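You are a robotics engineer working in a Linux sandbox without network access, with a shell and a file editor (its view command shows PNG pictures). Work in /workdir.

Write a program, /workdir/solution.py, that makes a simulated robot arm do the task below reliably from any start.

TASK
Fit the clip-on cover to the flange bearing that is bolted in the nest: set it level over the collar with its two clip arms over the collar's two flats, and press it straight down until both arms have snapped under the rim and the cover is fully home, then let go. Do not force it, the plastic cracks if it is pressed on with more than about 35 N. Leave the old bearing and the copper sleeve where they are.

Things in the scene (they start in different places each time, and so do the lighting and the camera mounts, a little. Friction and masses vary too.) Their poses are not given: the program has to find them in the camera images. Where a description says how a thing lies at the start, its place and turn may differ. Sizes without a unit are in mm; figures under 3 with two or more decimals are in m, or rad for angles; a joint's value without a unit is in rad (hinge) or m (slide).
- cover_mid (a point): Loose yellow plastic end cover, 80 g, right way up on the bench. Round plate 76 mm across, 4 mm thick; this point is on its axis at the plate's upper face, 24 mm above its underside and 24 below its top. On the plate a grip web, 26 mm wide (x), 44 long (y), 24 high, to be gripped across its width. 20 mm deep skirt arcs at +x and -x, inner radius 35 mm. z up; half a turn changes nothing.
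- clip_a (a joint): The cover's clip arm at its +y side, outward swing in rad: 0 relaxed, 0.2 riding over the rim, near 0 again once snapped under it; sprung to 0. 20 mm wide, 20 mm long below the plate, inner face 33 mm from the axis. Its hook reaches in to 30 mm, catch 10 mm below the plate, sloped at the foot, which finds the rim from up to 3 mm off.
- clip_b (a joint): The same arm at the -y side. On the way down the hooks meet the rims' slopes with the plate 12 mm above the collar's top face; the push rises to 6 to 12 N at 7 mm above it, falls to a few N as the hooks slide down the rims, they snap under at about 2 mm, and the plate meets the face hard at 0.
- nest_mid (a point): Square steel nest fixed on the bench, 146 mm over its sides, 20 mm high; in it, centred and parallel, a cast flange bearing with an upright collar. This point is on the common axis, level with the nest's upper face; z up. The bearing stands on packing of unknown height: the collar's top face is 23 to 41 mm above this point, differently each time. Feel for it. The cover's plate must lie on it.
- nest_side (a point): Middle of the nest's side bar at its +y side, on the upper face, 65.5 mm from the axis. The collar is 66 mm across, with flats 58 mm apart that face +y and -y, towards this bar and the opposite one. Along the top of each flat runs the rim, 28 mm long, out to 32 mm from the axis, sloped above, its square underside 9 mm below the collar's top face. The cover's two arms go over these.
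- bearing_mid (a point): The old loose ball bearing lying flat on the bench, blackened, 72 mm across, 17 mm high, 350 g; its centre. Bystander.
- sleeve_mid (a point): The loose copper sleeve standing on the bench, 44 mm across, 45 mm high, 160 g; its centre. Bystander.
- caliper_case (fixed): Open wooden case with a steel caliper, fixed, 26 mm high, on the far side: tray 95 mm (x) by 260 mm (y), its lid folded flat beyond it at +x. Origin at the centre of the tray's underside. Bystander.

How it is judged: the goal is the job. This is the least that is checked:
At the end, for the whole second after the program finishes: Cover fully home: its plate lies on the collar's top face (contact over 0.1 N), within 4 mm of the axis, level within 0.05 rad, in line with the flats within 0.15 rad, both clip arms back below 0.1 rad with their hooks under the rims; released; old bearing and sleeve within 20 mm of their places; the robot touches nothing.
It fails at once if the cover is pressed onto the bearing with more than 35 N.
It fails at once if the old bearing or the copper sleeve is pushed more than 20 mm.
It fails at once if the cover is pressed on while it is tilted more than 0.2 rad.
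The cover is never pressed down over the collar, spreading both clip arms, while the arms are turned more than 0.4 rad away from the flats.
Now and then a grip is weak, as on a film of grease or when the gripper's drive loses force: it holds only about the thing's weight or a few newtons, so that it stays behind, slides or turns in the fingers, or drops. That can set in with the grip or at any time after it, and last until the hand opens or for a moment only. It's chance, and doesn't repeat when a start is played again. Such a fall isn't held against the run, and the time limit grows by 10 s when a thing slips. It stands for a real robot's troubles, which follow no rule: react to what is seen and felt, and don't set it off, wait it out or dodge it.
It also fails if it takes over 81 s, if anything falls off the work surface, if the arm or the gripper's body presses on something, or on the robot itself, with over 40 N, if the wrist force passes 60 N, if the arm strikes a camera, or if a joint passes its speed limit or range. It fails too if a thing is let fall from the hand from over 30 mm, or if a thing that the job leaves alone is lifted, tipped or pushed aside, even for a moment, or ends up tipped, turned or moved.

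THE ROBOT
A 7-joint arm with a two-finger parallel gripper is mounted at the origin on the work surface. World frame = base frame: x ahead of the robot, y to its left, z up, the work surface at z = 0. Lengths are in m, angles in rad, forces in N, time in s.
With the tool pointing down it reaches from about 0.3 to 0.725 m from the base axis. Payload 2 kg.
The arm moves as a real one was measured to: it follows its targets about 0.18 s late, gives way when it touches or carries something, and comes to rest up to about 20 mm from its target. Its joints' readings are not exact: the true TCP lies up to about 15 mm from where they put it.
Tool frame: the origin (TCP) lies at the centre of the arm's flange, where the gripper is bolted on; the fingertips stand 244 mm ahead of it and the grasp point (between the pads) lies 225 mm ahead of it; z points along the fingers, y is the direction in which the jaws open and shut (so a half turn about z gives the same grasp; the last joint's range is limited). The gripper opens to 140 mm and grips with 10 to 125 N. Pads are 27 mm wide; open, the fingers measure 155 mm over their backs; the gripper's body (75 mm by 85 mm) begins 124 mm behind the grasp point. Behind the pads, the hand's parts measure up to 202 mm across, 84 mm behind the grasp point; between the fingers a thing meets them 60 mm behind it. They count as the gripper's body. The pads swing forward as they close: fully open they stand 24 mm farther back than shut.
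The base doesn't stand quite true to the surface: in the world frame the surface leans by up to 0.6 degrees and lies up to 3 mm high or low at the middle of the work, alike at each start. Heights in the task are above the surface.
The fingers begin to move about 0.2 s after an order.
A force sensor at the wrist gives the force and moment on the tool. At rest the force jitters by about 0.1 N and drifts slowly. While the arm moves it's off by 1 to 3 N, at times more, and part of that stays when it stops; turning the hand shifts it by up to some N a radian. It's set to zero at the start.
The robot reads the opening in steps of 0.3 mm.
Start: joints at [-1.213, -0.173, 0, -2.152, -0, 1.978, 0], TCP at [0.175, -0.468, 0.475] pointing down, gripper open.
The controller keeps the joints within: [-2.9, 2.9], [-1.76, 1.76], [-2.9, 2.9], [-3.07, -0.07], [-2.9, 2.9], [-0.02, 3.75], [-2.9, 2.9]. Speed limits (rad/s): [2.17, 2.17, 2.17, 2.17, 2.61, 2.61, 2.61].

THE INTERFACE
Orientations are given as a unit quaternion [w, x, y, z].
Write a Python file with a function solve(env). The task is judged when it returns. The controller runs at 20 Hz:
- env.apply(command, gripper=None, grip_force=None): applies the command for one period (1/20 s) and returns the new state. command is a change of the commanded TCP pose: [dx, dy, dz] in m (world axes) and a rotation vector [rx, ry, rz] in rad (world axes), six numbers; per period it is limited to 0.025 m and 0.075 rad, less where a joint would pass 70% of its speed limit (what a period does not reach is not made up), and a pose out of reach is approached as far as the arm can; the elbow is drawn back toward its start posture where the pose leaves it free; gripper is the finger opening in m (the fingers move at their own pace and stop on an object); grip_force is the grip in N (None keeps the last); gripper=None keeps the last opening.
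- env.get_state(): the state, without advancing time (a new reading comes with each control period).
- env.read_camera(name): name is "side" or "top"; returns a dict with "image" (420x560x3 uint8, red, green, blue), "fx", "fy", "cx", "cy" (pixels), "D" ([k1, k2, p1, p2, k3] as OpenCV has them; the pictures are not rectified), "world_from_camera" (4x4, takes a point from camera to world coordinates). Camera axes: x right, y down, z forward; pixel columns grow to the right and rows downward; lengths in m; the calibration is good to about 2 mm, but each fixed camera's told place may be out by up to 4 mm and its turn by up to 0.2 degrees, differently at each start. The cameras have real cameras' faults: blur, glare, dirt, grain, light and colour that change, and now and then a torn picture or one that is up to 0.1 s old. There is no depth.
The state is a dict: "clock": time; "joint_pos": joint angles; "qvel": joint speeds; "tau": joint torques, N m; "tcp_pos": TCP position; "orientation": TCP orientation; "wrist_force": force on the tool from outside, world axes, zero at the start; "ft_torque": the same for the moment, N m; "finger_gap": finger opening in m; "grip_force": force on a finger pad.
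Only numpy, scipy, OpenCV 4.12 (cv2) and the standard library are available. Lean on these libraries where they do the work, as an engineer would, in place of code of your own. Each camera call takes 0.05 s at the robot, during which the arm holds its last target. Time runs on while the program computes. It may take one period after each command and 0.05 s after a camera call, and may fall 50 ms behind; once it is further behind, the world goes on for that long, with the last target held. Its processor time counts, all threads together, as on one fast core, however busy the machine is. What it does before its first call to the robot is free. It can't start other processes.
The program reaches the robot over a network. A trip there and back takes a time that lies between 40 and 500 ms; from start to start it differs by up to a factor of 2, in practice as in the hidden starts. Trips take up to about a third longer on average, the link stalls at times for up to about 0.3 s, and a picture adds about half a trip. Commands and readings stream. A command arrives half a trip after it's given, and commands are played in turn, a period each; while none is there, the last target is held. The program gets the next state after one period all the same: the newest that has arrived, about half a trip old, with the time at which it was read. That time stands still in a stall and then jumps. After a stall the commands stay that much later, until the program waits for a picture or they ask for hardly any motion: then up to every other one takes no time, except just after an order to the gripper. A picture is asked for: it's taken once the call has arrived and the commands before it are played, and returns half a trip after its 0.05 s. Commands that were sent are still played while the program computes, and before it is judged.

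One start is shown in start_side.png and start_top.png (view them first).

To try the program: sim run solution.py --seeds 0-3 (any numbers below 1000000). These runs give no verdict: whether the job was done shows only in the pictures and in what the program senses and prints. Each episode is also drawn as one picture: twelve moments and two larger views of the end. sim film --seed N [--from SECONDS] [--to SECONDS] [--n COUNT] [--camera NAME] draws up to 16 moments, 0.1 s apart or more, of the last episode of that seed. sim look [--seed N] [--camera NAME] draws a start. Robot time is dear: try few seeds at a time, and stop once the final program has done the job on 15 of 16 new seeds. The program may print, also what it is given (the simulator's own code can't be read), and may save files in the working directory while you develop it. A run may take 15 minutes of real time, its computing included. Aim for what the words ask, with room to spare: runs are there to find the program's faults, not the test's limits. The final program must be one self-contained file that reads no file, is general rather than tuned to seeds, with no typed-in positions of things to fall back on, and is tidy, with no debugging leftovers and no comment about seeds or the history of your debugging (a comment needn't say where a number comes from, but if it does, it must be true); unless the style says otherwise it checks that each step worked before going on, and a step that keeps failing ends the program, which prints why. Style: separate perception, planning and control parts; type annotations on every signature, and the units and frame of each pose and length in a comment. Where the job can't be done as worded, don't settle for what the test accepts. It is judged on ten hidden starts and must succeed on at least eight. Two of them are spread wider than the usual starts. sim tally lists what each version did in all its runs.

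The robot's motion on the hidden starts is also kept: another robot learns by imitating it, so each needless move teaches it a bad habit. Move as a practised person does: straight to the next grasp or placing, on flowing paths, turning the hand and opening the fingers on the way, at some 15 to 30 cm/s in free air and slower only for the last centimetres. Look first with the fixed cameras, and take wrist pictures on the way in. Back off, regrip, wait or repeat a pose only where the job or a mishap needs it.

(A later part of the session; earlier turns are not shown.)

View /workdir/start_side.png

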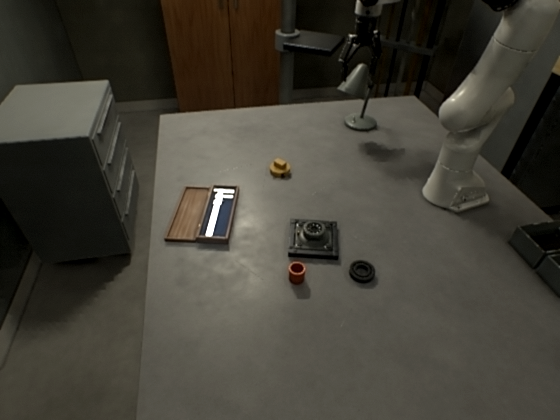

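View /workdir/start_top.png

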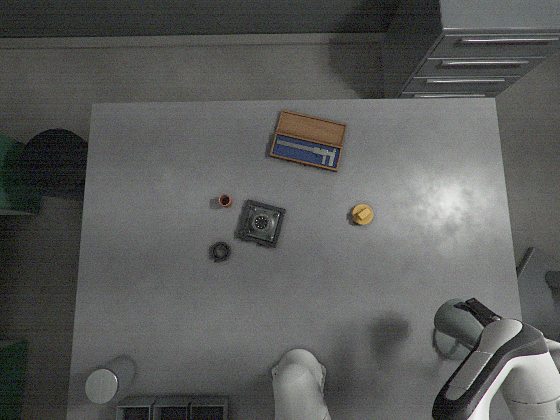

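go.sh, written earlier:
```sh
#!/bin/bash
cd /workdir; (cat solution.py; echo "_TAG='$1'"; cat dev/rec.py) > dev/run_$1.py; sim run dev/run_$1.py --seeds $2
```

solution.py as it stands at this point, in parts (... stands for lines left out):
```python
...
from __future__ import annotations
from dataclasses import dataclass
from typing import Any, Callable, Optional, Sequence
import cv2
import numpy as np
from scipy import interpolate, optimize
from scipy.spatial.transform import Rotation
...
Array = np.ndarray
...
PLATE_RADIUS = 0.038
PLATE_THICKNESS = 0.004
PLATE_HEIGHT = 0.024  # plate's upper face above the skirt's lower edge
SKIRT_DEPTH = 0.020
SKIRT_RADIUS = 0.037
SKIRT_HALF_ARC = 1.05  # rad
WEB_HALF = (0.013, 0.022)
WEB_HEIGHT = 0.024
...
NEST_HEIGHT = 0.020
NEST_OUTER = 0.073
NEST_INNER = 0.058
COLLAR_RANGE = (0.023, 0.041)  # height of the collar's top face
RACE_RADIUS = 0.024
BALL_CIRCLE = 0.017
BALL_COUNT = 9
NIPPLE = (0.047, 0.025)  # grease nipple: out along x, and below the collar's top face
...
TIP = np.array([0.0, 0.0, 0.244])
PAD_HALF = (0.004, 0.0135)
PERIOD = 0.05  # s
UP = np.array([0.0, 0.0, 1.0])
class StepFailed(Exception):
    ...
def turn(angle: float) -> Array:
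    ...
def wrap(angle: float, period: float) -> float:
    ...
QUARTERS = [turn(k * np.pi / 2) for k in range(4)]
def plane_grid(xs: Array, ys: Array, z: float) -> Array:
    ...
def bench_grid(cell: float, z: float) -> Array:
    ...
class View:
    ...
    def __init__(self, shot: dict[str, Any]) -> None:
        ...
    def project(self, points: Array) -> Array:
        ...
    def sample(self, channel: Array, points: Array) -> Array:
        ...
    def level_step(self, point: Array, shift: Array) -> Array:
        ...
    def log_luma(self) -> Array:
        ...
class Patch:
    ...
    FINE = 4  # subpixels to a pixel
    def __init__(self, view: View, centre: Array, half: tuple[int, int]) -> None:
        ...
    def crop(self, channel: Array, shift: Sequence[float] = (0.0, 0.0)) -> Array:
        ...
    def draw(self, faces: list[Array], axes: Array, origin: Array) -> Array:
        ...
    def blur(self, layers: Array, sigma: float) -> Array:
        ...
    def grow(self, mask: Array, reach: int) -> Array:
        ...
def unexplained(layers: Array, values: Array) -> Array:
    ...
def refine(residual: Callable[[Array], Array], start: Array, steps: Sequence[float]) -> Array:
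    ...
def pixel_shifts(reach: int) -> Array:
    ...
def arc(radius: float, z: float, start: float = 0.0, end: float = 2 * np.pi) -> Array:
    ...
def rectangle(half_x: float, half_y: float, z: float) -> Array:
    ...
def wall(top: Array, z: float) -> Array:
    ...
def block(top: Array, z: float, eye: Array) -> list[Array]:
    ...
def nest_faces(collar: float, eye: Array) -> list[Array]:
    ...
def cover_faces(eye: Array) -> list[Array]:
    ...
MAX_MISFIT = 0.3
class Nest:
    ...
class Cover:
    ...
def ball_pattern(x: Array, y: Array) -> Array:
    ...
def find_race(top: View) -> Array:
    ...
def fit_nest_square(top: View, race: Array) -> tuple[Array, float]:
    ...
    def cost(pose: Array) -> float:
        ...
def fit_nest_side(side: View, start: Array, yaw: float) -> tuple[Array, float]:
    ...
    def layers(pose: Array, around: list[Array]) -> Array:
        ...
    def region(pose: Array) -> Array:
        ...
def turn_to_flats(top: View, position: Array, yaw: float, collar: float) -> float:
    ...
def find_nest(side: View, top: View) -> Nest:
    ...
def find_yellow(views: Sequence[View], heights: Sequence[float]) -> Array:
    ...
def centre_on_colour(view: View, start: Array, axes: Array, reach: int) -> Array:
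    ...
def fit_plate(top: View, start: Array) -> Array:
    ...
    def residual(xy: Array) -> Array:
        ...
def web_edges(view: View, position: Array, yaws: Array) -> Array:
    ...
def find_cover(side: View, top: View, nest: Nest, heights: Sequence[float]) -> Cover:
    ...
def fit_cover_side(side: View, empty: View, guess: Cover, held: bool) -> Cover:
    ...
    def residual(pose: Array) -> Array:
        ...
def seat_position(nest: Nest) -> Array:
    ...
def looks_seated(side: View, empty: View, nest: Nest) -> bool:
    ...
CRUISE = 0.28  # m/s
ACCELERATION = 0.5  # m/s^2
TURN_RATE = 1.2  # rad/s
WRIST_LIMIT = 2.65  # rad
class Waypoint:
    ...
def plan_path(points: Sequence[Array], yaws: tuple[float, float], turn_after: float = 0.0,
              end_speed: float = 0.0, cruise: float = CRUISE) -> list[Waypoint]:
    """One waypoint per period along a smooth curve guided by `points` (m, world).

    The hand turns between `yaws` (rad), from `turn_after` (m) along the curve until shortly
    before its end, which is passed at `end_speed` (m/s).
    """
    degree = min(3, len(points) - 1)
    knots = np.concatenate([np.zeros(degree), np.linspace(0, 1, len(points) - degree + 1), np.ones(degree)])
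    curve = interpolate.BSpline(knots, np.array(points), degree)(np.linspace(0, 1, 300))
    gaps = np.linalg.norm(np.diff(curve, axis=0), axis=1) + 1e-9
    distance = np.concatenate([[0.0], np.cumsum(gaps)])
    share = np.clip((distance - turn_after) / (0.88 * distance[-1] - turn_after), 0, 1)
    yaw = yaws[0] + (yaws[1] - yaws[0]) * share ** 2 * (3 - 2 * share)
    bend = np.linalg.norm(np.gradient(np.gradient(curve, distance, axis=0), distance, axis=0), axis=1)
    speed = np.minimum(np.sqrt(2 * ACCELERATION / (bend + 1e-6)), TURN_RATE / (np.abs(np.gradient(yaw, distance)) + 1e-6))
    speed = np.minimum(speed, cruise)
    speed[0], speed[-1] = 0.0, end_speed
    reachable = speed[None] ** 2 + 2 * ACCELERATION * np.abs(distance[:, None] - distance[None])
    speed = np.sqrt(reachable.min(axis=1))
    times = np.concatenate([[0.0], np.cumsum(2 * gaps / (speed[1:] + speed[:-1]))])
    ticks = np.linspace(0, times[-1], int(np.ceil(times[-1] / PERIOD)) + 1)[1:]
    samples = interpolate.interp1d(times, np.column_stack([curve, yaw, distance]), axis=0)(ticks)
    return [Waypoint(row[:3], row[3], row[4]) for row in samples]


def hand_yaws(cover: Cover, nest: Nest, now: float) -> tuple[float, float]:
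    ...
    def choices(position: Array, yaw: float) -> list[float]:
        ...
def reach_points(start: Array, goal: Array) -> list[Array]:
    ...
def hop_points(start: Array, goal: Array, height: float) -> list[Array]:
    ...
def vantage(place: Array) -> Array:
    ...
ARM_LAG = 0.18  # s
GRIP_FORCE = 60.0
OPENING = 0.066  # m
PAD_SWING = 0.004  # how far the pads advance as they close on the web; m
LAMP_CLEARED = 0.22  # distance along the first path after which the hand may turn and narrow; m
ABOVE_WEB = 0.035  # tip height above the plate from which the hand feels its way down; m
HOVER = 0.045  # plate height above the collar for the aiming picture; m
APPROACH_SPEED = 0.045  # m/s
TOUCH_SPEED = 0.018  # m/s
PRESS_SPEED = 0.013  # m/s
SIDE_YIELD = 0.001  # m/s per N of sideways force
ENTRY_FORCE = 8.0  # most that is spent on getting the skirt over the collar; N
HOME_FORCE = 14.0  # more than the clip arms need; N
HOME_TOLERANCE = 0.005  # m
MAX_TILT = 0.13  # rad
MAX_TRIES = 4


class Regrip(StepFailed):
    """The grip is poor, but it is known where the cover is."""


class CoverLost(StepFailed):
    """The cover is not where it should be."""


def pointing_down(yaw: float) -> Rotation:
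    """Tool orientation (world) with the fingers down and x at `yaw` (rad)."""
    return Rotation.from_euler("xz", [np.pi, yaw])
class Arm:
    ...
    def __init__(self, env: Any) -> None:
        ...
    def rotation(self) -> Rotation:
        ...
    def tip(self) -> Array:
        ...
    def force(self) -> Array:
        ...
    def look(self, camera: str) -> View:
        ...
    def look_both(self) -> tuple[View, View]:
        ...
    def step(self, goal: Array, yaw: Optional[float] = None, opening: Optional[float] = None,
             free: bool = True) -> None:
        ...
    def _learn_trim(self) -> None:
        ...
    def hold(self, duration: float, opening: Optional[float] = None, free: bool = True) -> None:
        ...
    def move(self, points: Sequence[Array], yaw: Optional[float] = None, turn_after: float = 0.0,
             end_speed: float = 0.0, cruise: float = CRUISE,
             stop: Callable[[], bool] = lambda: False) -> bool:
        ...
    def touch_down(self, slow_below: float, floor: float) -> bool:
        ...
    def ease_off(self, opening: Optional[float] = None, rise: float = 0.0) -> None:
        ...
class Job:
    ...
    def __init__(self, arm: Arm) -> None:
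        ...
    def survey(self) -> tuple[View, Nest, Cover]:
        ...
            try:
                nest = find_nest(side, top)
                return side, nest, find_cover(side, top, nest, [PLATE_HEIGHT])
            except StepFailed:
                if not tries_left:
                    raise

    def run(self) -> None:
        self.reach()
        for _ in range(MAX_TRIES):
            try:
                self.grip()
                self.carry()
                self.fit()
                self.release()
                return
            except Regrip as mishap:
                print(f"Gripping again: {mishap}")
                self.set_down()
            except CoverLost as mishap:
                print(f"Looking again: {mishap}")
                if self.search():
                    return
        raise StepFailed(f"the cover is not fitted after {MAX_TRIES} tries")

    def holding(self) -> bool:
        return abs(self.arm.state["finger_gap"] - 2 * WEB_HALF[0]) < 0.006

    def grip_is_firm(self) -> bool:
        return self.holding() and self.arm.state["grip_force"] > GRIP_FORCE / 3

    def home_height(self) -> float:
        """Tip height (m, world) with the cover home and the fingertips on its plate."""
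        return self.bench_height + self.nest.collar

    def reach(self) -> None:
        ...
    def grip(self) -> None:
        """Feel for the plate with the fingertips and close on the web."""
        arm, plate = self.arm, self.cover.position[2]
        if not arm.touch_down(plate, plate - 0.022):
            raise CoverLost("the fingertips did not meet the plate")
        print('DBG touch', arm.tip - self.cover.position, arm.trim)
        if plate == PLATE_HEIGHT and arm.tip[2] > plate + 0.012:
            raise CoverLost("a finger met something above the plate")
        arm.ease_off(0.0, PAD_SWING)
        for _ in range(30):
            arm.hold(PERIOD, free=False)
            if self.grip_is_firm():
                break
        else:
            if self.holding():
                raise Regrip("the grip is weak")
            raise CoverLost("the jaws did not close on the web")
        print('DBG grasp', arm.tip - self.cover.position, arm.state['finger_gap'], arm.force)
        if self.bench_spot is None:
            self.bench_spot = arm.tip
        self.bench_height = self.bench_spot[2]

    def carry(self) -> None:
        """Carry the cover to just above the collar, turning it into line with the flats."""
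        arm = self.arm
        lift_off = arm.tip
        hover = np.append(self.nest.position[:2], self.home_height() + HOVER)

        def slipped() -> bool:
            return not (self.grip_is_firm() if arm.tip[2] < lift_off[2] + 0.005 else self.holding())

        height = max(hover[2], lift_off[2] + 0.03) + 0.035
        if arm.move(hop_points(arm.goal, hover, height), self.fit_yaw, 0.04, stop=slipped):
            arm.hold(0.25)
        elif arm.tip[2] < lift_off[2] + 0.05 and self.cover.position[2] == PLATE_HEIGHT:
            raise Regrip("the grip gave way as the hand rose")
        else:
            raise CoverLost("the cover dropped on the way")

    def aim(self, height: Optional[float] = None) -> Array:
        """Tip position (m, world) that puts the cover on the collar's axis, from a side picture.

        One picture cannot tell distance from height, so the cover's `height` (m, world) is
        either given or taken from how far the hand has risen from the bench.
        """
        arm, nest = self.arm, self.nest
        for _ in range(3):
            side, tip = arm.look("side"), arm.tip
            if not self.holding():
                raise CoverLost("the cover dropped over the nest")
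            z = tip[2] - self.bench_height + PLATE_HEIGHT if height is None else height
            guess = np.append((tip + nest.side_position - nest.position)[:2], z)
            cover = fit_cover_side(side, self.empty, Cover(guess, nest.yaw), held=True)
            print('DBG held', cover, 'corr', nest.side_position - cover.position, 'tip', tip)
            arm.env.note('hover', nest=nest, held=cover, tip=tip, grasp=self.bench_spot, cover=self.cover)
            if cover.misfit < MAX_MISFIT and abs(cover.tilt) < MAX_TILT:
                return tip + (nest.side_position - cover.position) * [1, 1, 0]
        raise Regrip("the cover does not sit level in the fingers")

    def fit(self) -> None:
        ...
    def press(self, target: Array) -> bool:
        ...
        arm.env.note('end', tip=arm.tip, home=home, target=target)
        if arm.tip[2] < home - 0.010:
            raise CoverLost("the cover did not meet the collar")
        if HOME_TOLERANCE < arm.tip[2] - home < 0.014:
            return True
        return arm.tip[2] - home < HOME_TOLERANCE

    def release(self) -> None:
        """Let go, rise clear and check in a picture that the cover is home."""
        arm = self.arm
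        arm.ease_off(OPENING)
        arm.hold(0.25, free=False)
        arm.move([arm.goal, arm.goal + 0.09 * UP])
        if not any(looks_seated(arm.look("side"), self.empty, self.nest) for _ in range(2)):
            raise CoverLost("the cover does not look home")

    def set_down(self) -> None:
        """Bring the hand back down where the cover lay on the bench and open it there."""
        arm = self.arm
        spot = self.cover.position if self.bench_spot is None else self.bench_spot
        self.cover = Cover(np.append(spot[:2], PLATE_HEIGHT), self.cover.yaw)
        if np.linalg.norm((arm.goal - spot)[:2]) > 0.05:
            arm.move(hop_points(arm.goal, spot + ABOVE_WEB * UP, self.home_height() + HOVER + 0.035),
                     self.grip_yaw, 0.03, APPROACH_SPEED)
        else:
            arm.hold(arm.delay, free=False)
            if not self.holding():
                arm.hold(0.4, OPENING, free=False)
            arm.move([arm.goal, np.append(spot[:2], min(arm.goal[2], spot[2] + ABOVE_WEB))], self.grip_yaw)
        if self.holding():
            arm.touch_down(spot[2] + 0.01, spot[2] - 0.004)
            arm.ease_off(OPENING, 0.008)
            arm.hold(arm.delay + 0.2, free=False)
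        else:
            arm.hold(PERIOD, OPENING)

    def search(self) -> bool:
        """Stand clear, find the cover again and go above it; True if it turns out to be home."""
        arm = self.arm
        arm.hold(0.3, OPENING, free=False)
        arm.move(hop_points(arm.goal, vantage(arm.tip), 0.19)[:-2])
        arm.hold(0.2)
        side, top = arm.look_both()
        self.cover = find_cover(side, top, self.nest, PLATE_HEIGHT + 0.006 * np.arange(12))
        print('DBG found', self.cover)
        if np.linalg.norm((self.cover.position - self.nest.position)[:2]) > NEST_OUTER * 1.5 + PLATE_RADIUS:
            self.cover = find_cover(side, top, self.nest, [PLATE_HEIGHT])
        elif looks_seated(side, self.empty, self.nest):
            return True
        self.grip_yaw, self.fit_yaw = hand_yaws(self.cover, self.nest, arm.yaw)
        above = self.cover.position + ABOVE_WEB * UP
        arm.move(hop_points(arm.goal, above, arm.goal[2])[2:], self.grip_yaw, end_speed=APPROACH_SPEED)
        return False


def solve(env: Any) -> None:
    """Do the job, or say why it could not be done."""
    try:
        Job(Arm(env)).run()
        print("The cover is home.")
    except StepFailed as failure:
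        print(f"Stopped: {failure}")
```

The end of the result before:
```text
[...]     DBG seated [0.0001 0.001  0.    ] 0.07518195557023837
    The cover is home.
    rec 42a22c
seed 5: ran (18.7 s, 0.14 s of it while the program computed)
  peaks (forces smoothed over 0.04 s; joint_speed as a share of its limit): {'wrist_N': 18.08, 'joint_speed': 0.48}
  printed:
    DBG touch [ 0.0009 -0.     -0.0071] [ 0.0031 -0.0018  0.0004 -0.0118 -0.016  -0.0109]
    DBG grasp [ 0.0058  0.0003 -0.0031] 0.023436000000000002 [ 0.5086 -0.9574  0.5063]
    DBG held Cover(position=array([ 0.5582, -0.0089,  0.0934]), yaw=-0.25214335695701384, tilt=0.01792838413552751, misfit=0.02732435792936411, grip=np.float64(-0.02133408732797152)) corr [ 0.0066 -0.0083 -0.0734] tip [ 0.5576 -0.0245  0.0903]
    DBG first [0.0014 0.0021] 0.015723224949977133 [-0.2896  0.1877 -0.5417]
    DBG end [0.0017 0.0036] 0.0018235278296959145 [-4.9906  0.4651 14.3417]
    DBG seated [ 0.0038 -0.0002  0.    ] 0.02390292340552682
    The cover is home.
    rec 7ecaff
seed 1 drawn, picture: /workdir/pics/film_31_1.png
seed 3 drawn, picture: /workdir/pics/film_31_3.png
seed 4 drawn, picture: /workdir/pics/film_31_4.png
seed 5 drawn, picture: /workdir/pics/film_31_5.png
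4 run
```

```bash
cd /workdir; python3 dev/a5.py c data/rb_*.pkl; python3 dev/a5.py data/rb_7ecaff.pkl /tmp/f.png 3 19
```

View /tmp/h.png

View /tmp/f.png

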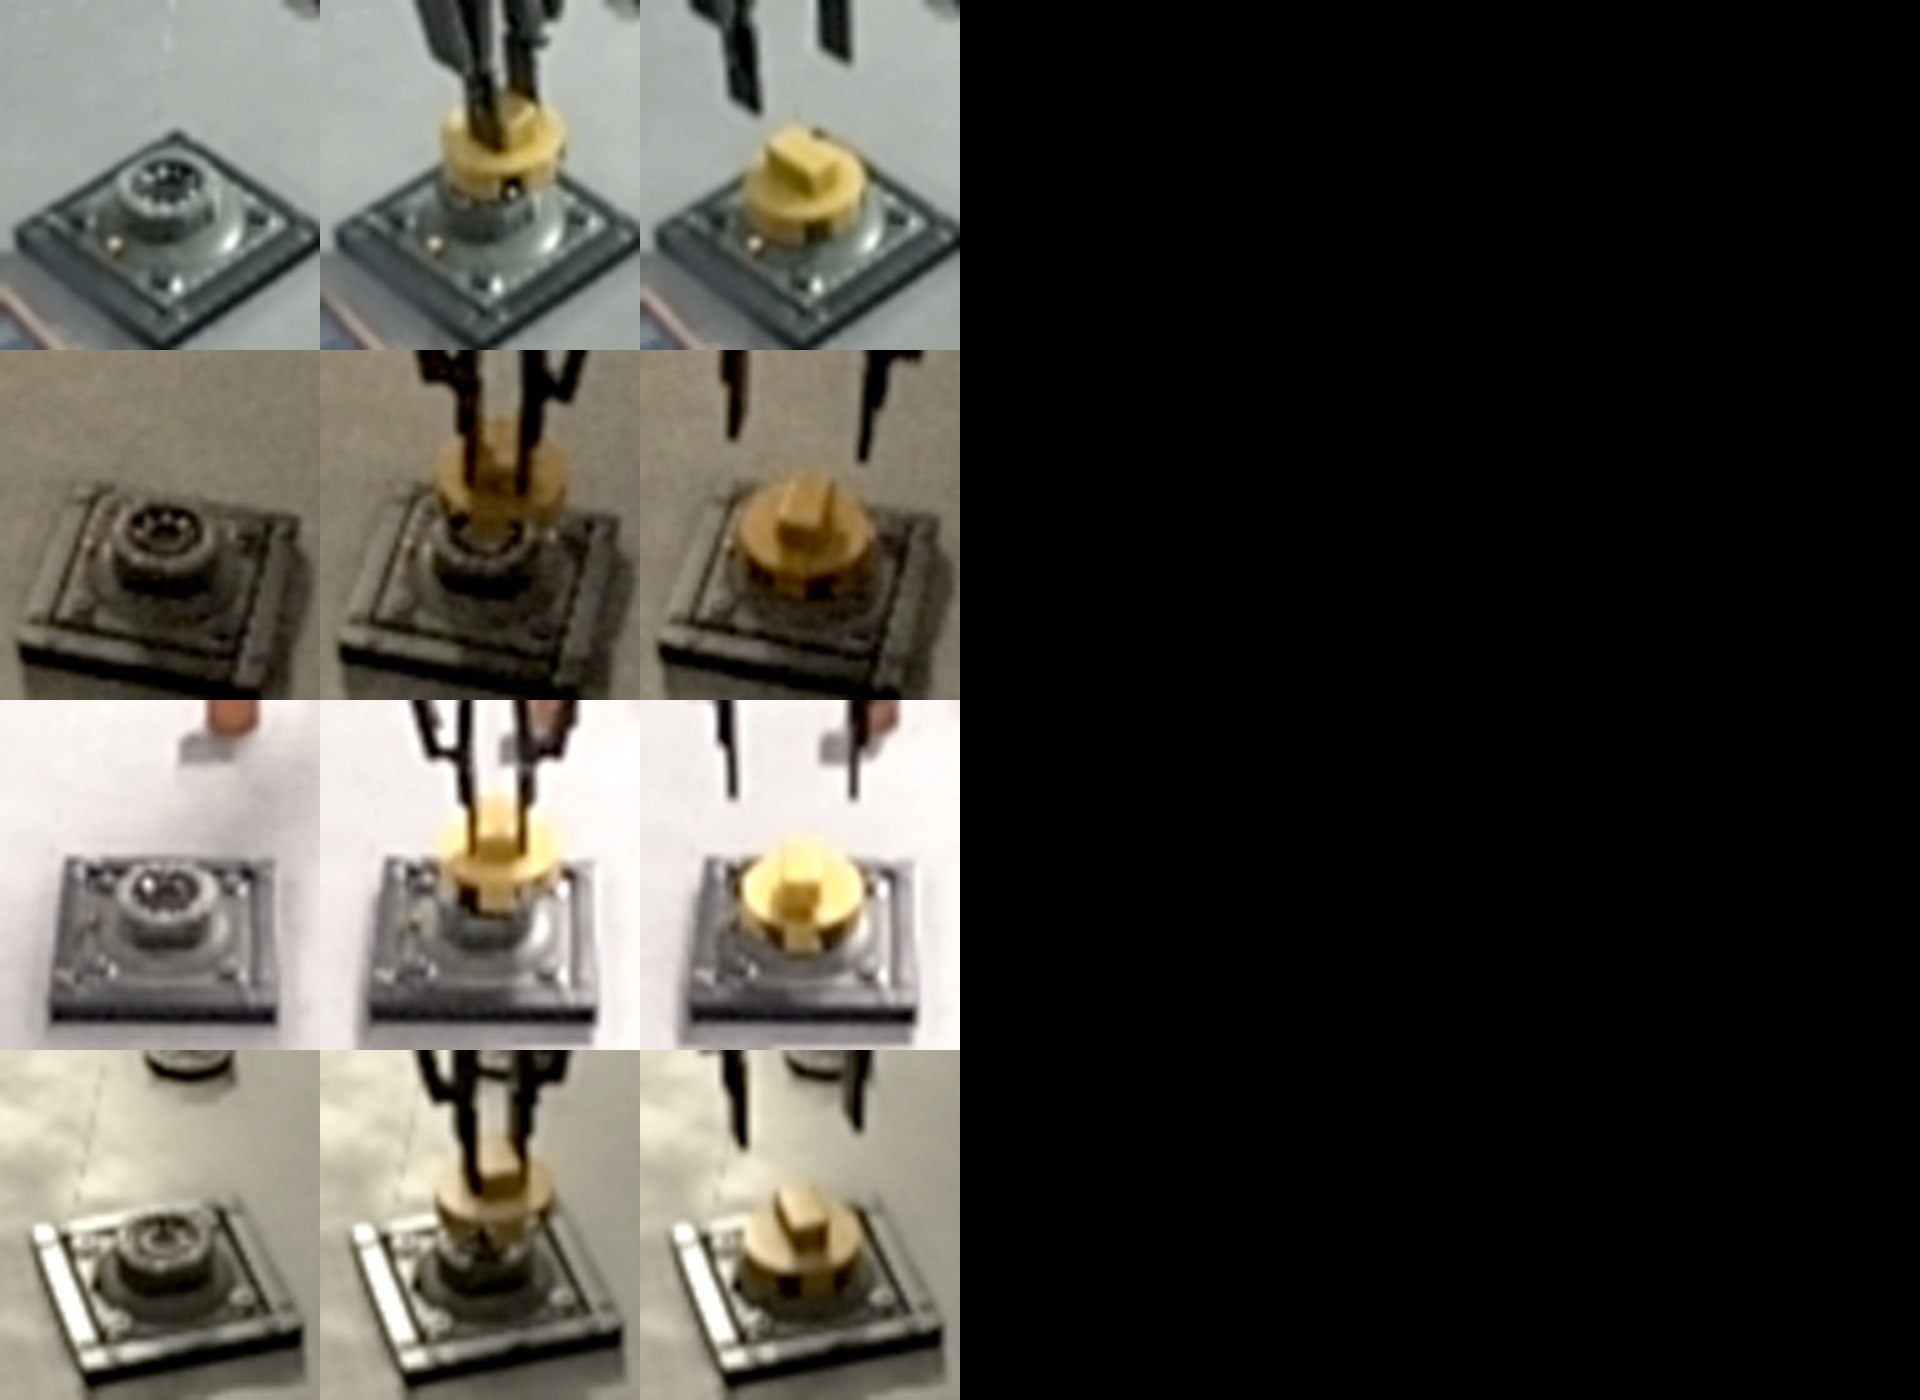

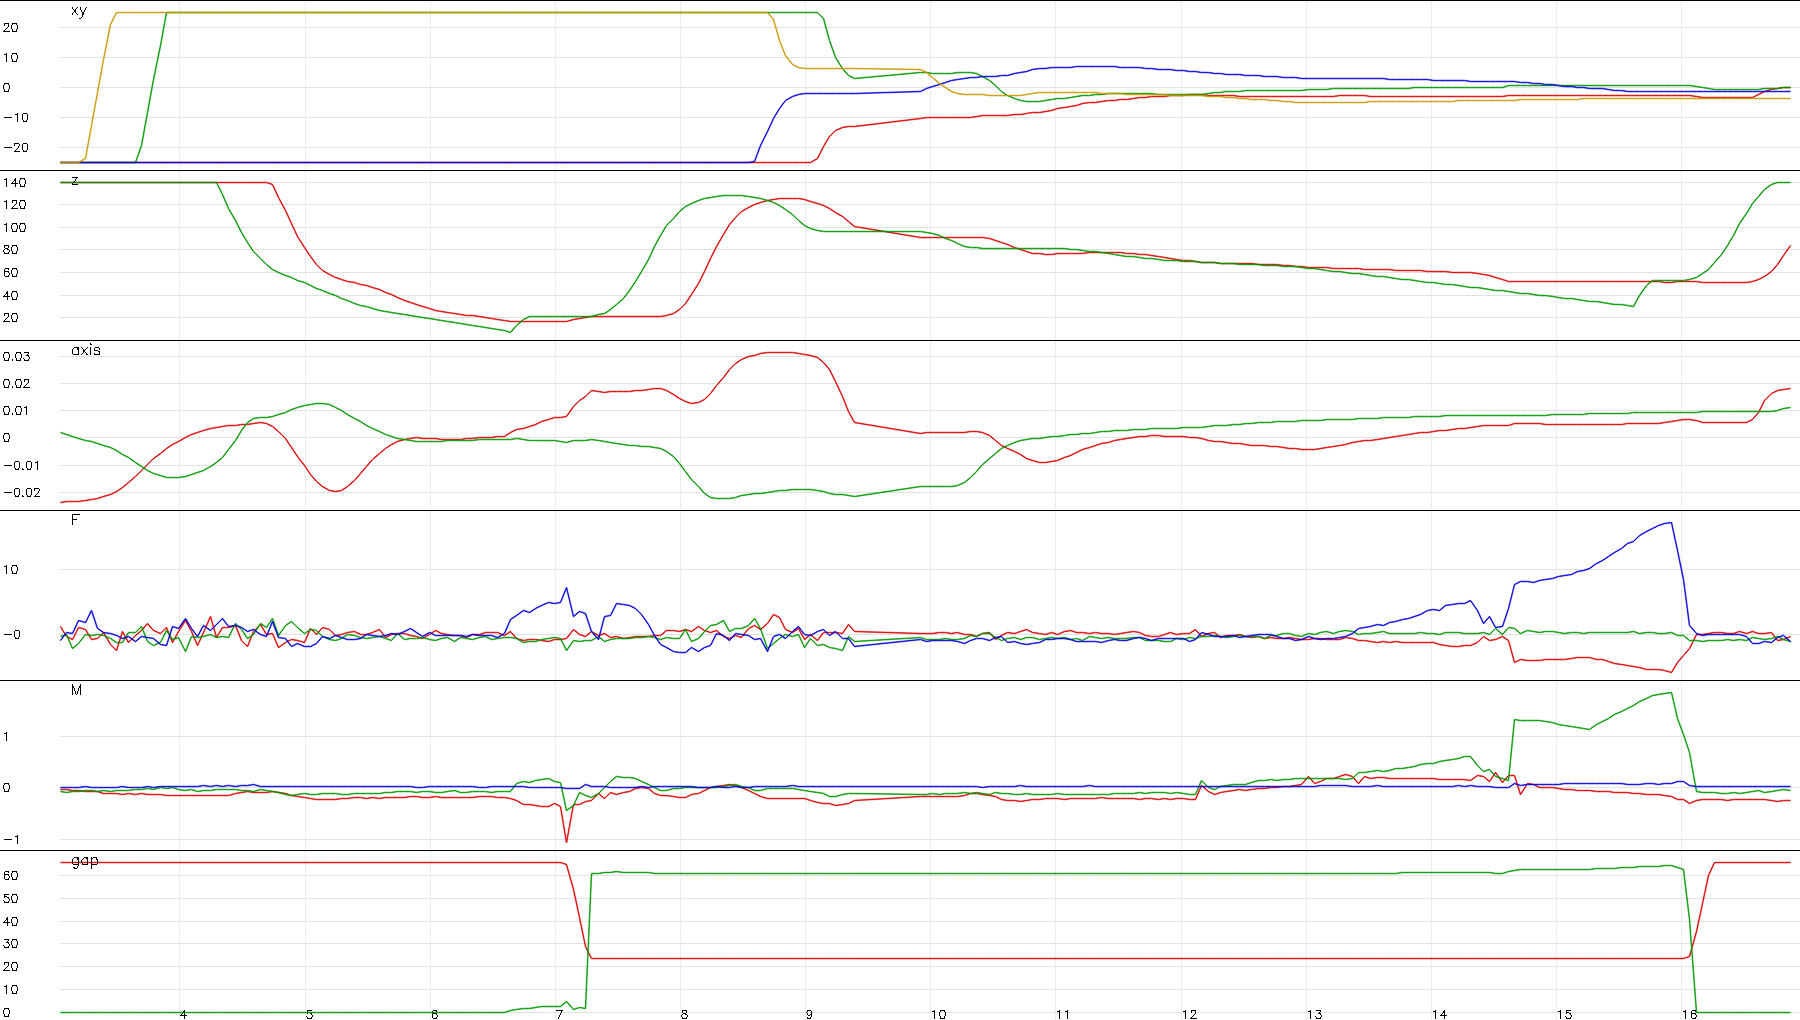

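```bash
cd /workdir; cat > dev/ed.py <<'E'
s=open('solution.py').read()
def rep(a,b):
    global s
    assert s.count(a)==1,a
    s=s.replace(a,b)
def between(a,b,new):
    global s
    i=s.index(a); j=s.index(b,i) if b else len(s); s=s[:i]+new+s[j:]
def save(): open('solution.py','w').write(s)
E
python3 - <<'E'
import sys; sys.path.insert(0,'dev')
from ed import *
rep("    share = np.clip((distance - turn_after)","    turn_after = min(turn_after, 0.5 * distance[-1])\n    share = np.clip((distance - turn_after)")
between('    def run(self)','    def holding','''    def run(self) -> None:
        """Fit the cover, starting over from the grip after a mishap."""
        approach = self.reach
        for _ in range(MAX_TRIES):
            try:
                approach()
                self.grip()
                self.carry()
                self.fit()
                self.release()
                return
            except AlreadyHome as finding:
                print(finding)
                return
            except Regrip as mishap:
                print(f"Gripping again: {mishap}")
                approach = self.set_down
            except CoverLost as mishap:
                print(f"Looking again: {mishap}")
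                approach = self.search
        raise StepFailed(f"the cover is not fitted after {MAX_TRIES} tries")

''')
between('    def carry(self)','    def aim','''    def carry(self) -> None:
        """Carry the cover to just above the collar, turning it into line with the flats."""
        arm = self.arm
        lift_off, rest = arm.tip, arm.force[2]
        on_bench = self.cover.position[2] == PLATE_HEIGHT
        hover = np.append(self.nest.position[:2], self.home_height() + HOVER)

        def slipped() -> bool:
            return not (self.grip_is_firm() if arm.tip[2] < lift_off[2] + 0.005 else self.holding())

        def caught() -> bool:
            return arm.force[2] < min(rest, 0.0) - 6.0

        if not on_bench and not arm.move([arm.goal, arm.goal + 0.025 * UP], end_speed=0.02, cruise=0.02, stop=caught):
            arm.ease_off(OPENING)
            self.withdraw()
            raise AlreadyHome("The hooks hold the cover on the collar")
        height = max(hover[2] + 0.035, arm.goal[2] + 0.03)
        if arm.move(hop_points(arm.goal, hover, height), self.fit_yaw, 0.04, stop=slipped):
            arm.hold(0.25)
        elif on_bench and arm.tip[2] < lift_off[2] + 0.05:
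            arm.hold(arm.delay, free=False)
            raise Regrip("the grip gave way as the hand rose")
        else:
            raise CoverLost("the cover dropped on the way")

''')
between('    def release(self)','def solve','''    def release(self) -> None:
        """Let go, rise clear and check in a picture that the cover is home."""
        self.arm.ease_off(OPENING)
        self.withdraw()
        if not any(looks_seated(self.arm.look("side"), self.empty, self.nest) for _ in range(2)):
            raise CoverLost("the cover does not look home")

    def withdraw(self) -> None:
        """Give the jaws, just ordered open, time to part, and rise off the cover."""
        self.arm.hold(0.25, free=False)
        self.arm.move([self.arm.goal, self.arm.goal + 0.09 * UP])

    def set_down(self) -> None:
        """Bring the hand back to where the cover lay on the bench and open it there."""
        arm, held = self.arm, self.holding()
        spot = self.cover.position if self.bench_spot is None else self.bench_spot
        if not held:
            arm.hold(0.4, OPENING, free=False)
        above = np.append(spot[:2], spot[2] + ABOVE_WEB)
        if np.linalg.norm((arm.goal - spot)[:2]) > 0.03:
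            height = max(arm.goal[2], self.home_height() + HOVER + 0.02)
            if not arm.move(hop_points(arm.goal, above, height), self.grip_yaw, 0.02, APPROACH_SPEED,
                            stop=lambda: held and not self.holding()):
                raise CoverLost("the cover dropped on the way back")
        elif arm.goal[2] > above[2] + 0.01:
            arm.move([arm.goal, above], self.grip_yaw, end_speed=APPROACH_SPEED)
        self.cover = Cover(np.append(spot[:2], PLATE_HEIGHT), arm.yaw + np.pi / 2)
        if held:
            arm.touch_down(spot[2] + 0.005, spot[2] - 0.003)
            arm.ease_off(OPENING, 0.008)
            arm.hold(arm.delay + 0.2, free=False)

    def search(self) -> None:
        """Stand clear of the cameras, find the cover again and bring the hand above it."""
        arm = self.arm
        arm.hold(0.3, OPENING, free=False)
        lookout = vantage(arm.tip)
        arm.move(hop_points(arm.goal, lookout, lookout[2])[:-2])
        arm.hold(0.2)
        side, top = arm.look_both()
        self.cover = find_cover(side, top, self.nest, PLATE_HEIGHT + 0.006 * np.arange(1, 12))
        print('DBG found', self.cover)
        offset = (self.cover.position - self.nest.position) @ turn(self.nest.yaw)
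        if np.abs(offset[:2]).max() > NEST_OUTER + PLATE_RADIUS:
            self.cover = find_cover(side, top, self.nest, [PLATE_HEIGHT])
        elif (np.linalg.norm(offset[:2]) < 0.005 and abs(wrap(self.cover.yaw - self.nest.yaw, np.pi)) < 0.15
              and looks_seated(side, self.empty, self.nest)):
            raise AlreadyHome("The second look shows the cover on the collar")
        self.grip_yaw, self.fit_yaw = hand_yaws(self.cover, self.nest, arm.yaw)
        above = self.cover.position + ABOVE_WEB * UP
        arm.move(hop_points(arm.goal, above, lookout[2])[2:], self.grip_yaw, end_speed=APPROACH_SPEED)


''')
rep('''class CoverLost(''','''class AlreadyHome(Exception):
    """A cover that was in doubt turns out to be fitted."""


class CoverLost(''')
rep("        self.bench_height = self.bench_spot[2]\n","")
rep("        return self.bench_height + self.nest.collar","        return self.bench_spot[2] + self.nest.collar")
rep("tip[2] - self.bench_height","tip[2] - self.bench_spot[2]")
rep("MAX_TRIES = 4","MAX_TRIES = 5")
save()
E
dev/go.sh b 6-13 | grep -v -e drawn -e printed
```

```text
seed 6: ran (19.02 s, 0.17 s of it while the program computed)
  peaks (forces smoothed over 0.04 s; joint_speed as a share of its limit): {'wrist_N': 18.42, 'joint_speed': 0.59}
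    DBG touch [ 0.0024 -0.0032 -0.0064] [ 0.0018 -0.0005  0.0007 -0.0053 -0.0118 -0.014 ]
    DBG grasp [ 0.0072 -0.0023 -0.002 ] 0.023436000000000002 [-0.1528 -0.3316  0.9469]
    DBG held Cover(position=array([ 0.4986, -0.0246,  0.1061]), yaw=-0.1491909409246847, tilt=0.06621697657885786, misfit=0.04657291797760916, grip=np.float64(-0.003922989381949965)) corr [ 0.0029 -0.0042 -0.0861] tip [ 0.497  -0.0407  0.1041]
    DBG first [ 0.0008 -0.    ] 0.015835283030271548 [ 0.0047 -0.5525 -0.3571]
    DBG end [-0.0002  0.0008] -0.0017160160230114893 [-6.1432 -0.1111 14.2031]
    DBG seated [0.0002 0.0001 0.    ] 0.039340399556190085
    The cover is home.
    rec 116262
seed 7: ran (25.23 s, 0.28 s of it while the program computed)
  peaks (forces smoothed over 0.04 s; joint_speed as a share of its limit): {'wrist_N': 17.67, 'joint_speed': 0.42}
    DBG touch [ 0.0008  0.0003 -0.0075] [ 0.0049  0.0012  0.0004 -0.0012 -0.0192 -0.0115]
    DBG grasp [ 0.0069  0.0005 -0.0036] 0.023436000000000002 [ 0.0848 -0.5833  0.1422]
    DBG held Cover(position=array([0.6189, 0.0111, 0.0882]), yaw=-0.3284445444603252, tilt=0.07751537031845969, misfit=0.03353374574113627, grip=np.float64(0.021098579241695847)) corr [ 0.0063 -0.0166 -0.0682] tip [ 0.6208 -0.0072  0.0847]
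    DBG first [ 0.0027 -0.0006] 0.01924623980376449 [-1.074   0.4004  3.7848]
    DBG end [ 0.003  -0.0006] 0.01899664461138669 [-2.2693 -0.136  10.8648]
    The cover met the collar's top face; aiming again
    DBG held Cover(position=array([ 0.6304, -0.0082,  0.0689]), yaw=-0.3284445444603252, tilt=0.08782576825098282, misfit=0.03270228079278619, grip=np.float64(0.0225965872122347)) corr [-0.0051  0.0027 -0.0489] tip [ 0.6302 -0.0244  0.0645]
    DBG first [-0.0016  0.001 ] 0.01598170903147577 [ 0.3745  0.2913 -0.0516]
    DBG end [0.0003 0.0031] -0.00032292801707393265 [-4.6183  1.0676 14.8354]
    DBG seated [ 0.0005 -0.0002  0.    ] 0.020527619105559877
    The cover is home.
    rec fa18ae
seed 8: ran (19.12 s, 0.17 s of it while the program computed)
  peaks (forces smoothed over 0.04 s; joint_speed as a share of its limit): {'wrist_N': 19.95, 'joint_speed': 0.41}
    DBG touch [ 0.0038 -0.0008 -0.0071] [ 0.0013  0.0047  0.0007  0.0185 -0.0071  0.0009]
    DBG grasp [ 0.0064  0.0045 -0.0025] 0.023436000000000002 [-0.0008  0.2215  0.4263]
    DBG held Cover(position=array([0.4709, 0.0648, 0.1036]), yaw=0.338756560562237, tilt=0.004005266113616443, misfit=0.055135012081877814, grip=np.float64(0.006142492274350622)) corr [ 0.0061 -0.002  -0.0836] tip [0.475  0.0634 0.1011]
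    DBG first [-0.     -0.0007] 0.015871890050754497 [-0.5858 -0.0977  0.679 ]
    DBG end [-0.001  -0.0017] -0.0022749867293919285 [-4.3591 -0.9477 14.1093]
    DBG seated [0.0008 0.0028 0.    ] 0.009668148766683779
    The cover is home.
    rec f7e3c9
seed 9: ran (29.47 s, 0.37 s of it while the program computed)
  peaks (forces smoothed over 0.04 s; joint_speed as a share of its limit): {'wrist_N': 18.41, 'joint_speed': 0.49}
    DBG touch [ 0.0002 -0.0003 -0.0098] [ 0.0014 -0.003   0.0011 -0.0153 -0.0026 -0.0115]
    DBG grasp [ 0.0017 -0.0031 -0.0052] 0.023436000000000002 [-0.6858 -0.0377 -0.2153]
    DBG held Cover(position=array([ 0.5084, -0.0814,  0.1068]), yaw=0.33316947640926536, tilt=0.06544781343335696, misfit=0.06093850253794094, grip=np.float64(0.014502927874328391)) corr [-0.0043 -0.0053 -0.0868] tip [ 0.4955 -0.1011  0.1016]
    DBG first [-0.001   0.0001] 0.019297185553608237 [-0.4982 -0.0584  2.0033]
    DBG end [ 0.0013 -0.0007] 0.01866573909958122 [-3.1682 -0.1849 11.2669]
    The cover met the collar's top face; aiming again
    DBG held Cover(position=array([ 0.507 , -0.0887,  0.0845]), yaw=0.33316947640926536, tilt=0.11283972421915062, misfit=0.07001054697207319, grip=np.float64(0.016174716359283376)) corr [-0.003   0.0021 -0.0645] tip [ 0.4925 -0.107   0.0782]
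    DBG first [-0.0014  0.0001] 0.019478489521799286 [-0.3789 -0.1397  2.1119]
    DBG end [ 0.0026 -0.001 ] 0.018610997778267302 [-2.9495 -0.0598 11.7463]
    The cover met the collar's top face; aiming again
    DBG held Cover(position=array([ 0.5059, -0.0903,  0.0845]), yaw=0.33316947640926536, tilt=0.0069788755237414415, misfit=0.05733841739757505, grip=np.float64(0.014963038813237598)) corr [-0.0019  0.0036 -0.0645] tip [ 0.4928 -0.106   0.0782]
    DBG first [-0.0021  0.0011] 0.01965061697525264 [-0.2329 -0.0294  2.5403]
    DBG end [0.0022 0.0043] -0.0007961795277043882 [-3.3715  1.122  14.1628]
    DBG seated [ 0.0014 -0.0019  0.    ] 0.11572972591860309
    The cover is home.
    rec 3c3d2d
seed 10: ran (24.6 s, 0.32 s of it while the program computed)
  peaks (forces smoothed over 0.04 s; joint_speed as a share of its limit): {'wrist_N': 17.12, 'joint_speed': 0.4}
    DBG touch [ 0.0037 -0.0032 -0.007 ] [ 0.003   0.0039  0.0006  0.0129 -0.0139 -0.0056]
    DBG grasp [ 0.0061  0.0019 -0.0025] 0.023436000000000002 [ 1.2455 -0.1427  0.2207]
    DBG held Cover(position=array([ 0.5709, -0.0396,  0.1052]), yaw=-0.42138945522183774, tilt=0.11665607635142924, misfit=0.07703242684085256, grip=np.float64(0.022795205664683797)) corr [ 0.0103 -0.0092 -0.0852] tip [ 0.5731 -0.0584  0.1027]
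    DBG first [0.0031 0.0007] 0.018282793115550852 [-0.4841 -0.0929  2.3312]
    DBG end [0.0038 0.0008] 0.017989742831174785 [-1.8062  0.3082 10.6761]
    The cover met the collar's top face; aiming again
    DBG held Cover(position=array([ 0.586 , -0.0492,  0.0807]), yaw=-0.42138945522183774, tilt=0.04943666332785322, misfit=0.06464254807722396, grip=np.float64(0.020623686377868645)) corr [-0.0048  0.0005 -0.0607] tip [ 0.5873 -0.0667  0.0765]
    DBG first [-0.0023  0.    ] 0.015400801998400562 [-0.0622  0.4455 -0.4589]
    DBG end [-0.001   0.0006] -0.001629446176921276 [-5.1978  0.724  14.4252]
    DBG seated [-0.0008 -0.0004  0.    ] 0.04694250427256404
    The cover is home.
    rec 0fcd5f
seed 11: ran (17.74 s, 0.11 s of it while the program computed)
  peaks (forces smoothed over 0.04 s; joint_speed as a share of its limit): {'wrist_N': 19.04, 'joint_speed': 0.6}
    DBG touch [-0.0006 -0.0024 -0.0083] [ 0.0012 -0.0021  0.0014 -0.0116 -0.0043 -0.012 ]
    DBG grasp [ 0.0028 -0.0049 -0.0037] 0.023436000000000002 [-0.4133 -0.0017  0.2019]
    DBG held Cover(position=array([ 0.4646, -0.014 ,  0.0987]), yaw=-0.5691643488101906, tilt=-0.007920276838773815, misfit=0.04151792614573568, grip=np.float64(0.021036454261608505)) corr [ 0.0149  0.0081 -0.0787] tip [ 0.4651 -0.0166  0.095 ]
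    DBG first [0.0011 0.0013] 0.01593235498265176 [-0.2839 -0.2585  0.7713]
    DBG end [0.0003 0.    ] -0.0022466651784173036 [-5.7075  0.3139 15.0785]
    DBG seated [0.0017 0.0001 0.    ] 0.05354575225707367
    The cover is home.
    rec dccbe3
seed 12: ran (20.69 s, 0.16 s of it while the program computed)
  peaks (forces smoothed over 0.04 s; joint_speed as a share of its limit): {'wrist_N': 17.72, 'joint_speed': 0.64}
    DBG touch [ 0.0028 -0.0012 -0.0078] [ 0.0017  0.0021  0.0005  0.0051 -0.0118 -0.0123]
    DBG grasp [ 0.0063  0.0016 -0.0031] 0.023436000000000002 [ 0.1733 -0.2018  0.4015]
    DBG held Cover(position=array([0.5837, 0.0193, 0.1044]), yaw=-0.38293894086989, tilt=0.06514814707865434, misfit=0.05513909397152697, grip=np.float64(-0.005218897163210436)) corr [ 0.0088 -0.0185 -0.0844] tip [0.582  0.0046 0.1014]
    DBG first [0.0007 0.0004] 0.01579312808855579 [-0.4044 -0.015  -0.0724]
    DBG end [0.0002 0.0011] 0.00017502210950945396 [-5.1128  0.5898 14.5846]
    DBG seated [0.0027 0.0013 0.    ] 0.020950771657975806
    The cover is home.
    rec 8caaa9
seed 13: ran (32.58 s, 0.28 s of it while the program computed)
  peaks (forces smoothed over 0.04 s; joint_speed as a share of its limit): {'wrist_N': 17.36, 'joint_speed': 0.37}
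    DBG touch [-0.0013 -0.0035  0.0231] [ 0.0055  0.0035  0.0007  0.0023 -0.0138 -0.0149]
    Looking again: a finger met something above the plate
    DBG found Cover(position=array([0.61  , 0.3203, 0.03  ]), yaw=0.9424777960769379, tilt=0.0, misfit=0.0, grip=0.0)
    DBG touch [ 0.0009 -0.0027 -0.0053] [ 0.009   0.0053  0.0016  0.004  -0.013  -0.0091]
    DBG grasp [ 0.0067 -0.0002 -0.0005] 0.023436000000000002 [ 0.4606  0.1869 -0.4548]
    Gripping again: the grip gave way as the hand rose
    DBG touch [-0.01   -0.0015 -0.0046] [-0.0002  0.0035  0.0066  0.0161 -0.001   0.0138]
    DBG grasp [-0.0046  0.0013  0.0006] 0.023157 [-0.3755  0.1386 -0.3689]
    DBG held Cover(position=array([ 0.597 , -0.0433,  0.1074]), yaw=-0.28755661773119623, tilt=-0.046958528441373576, misfit=0.058023959356589806, grip=np.float64(0.0014007084581247916)) corr [-0.0004 -0.0072 -0.0874] tip [ 0.5988 -0.0473  0.1069]
    DBG first [ 0.0003 -0.0002] 0.0159600943613211 [ 0.0227  0.2634 -0.1867]
    DBG end [ 0.0003 -0.0028] -0.00288164132671697 [-4.7184  0.1058 13.8139]
    DBG seated [0.0025 0.0011 0.    ] 0.027425702787676375
    The cover is home.
    rec 023bba
8 run
```

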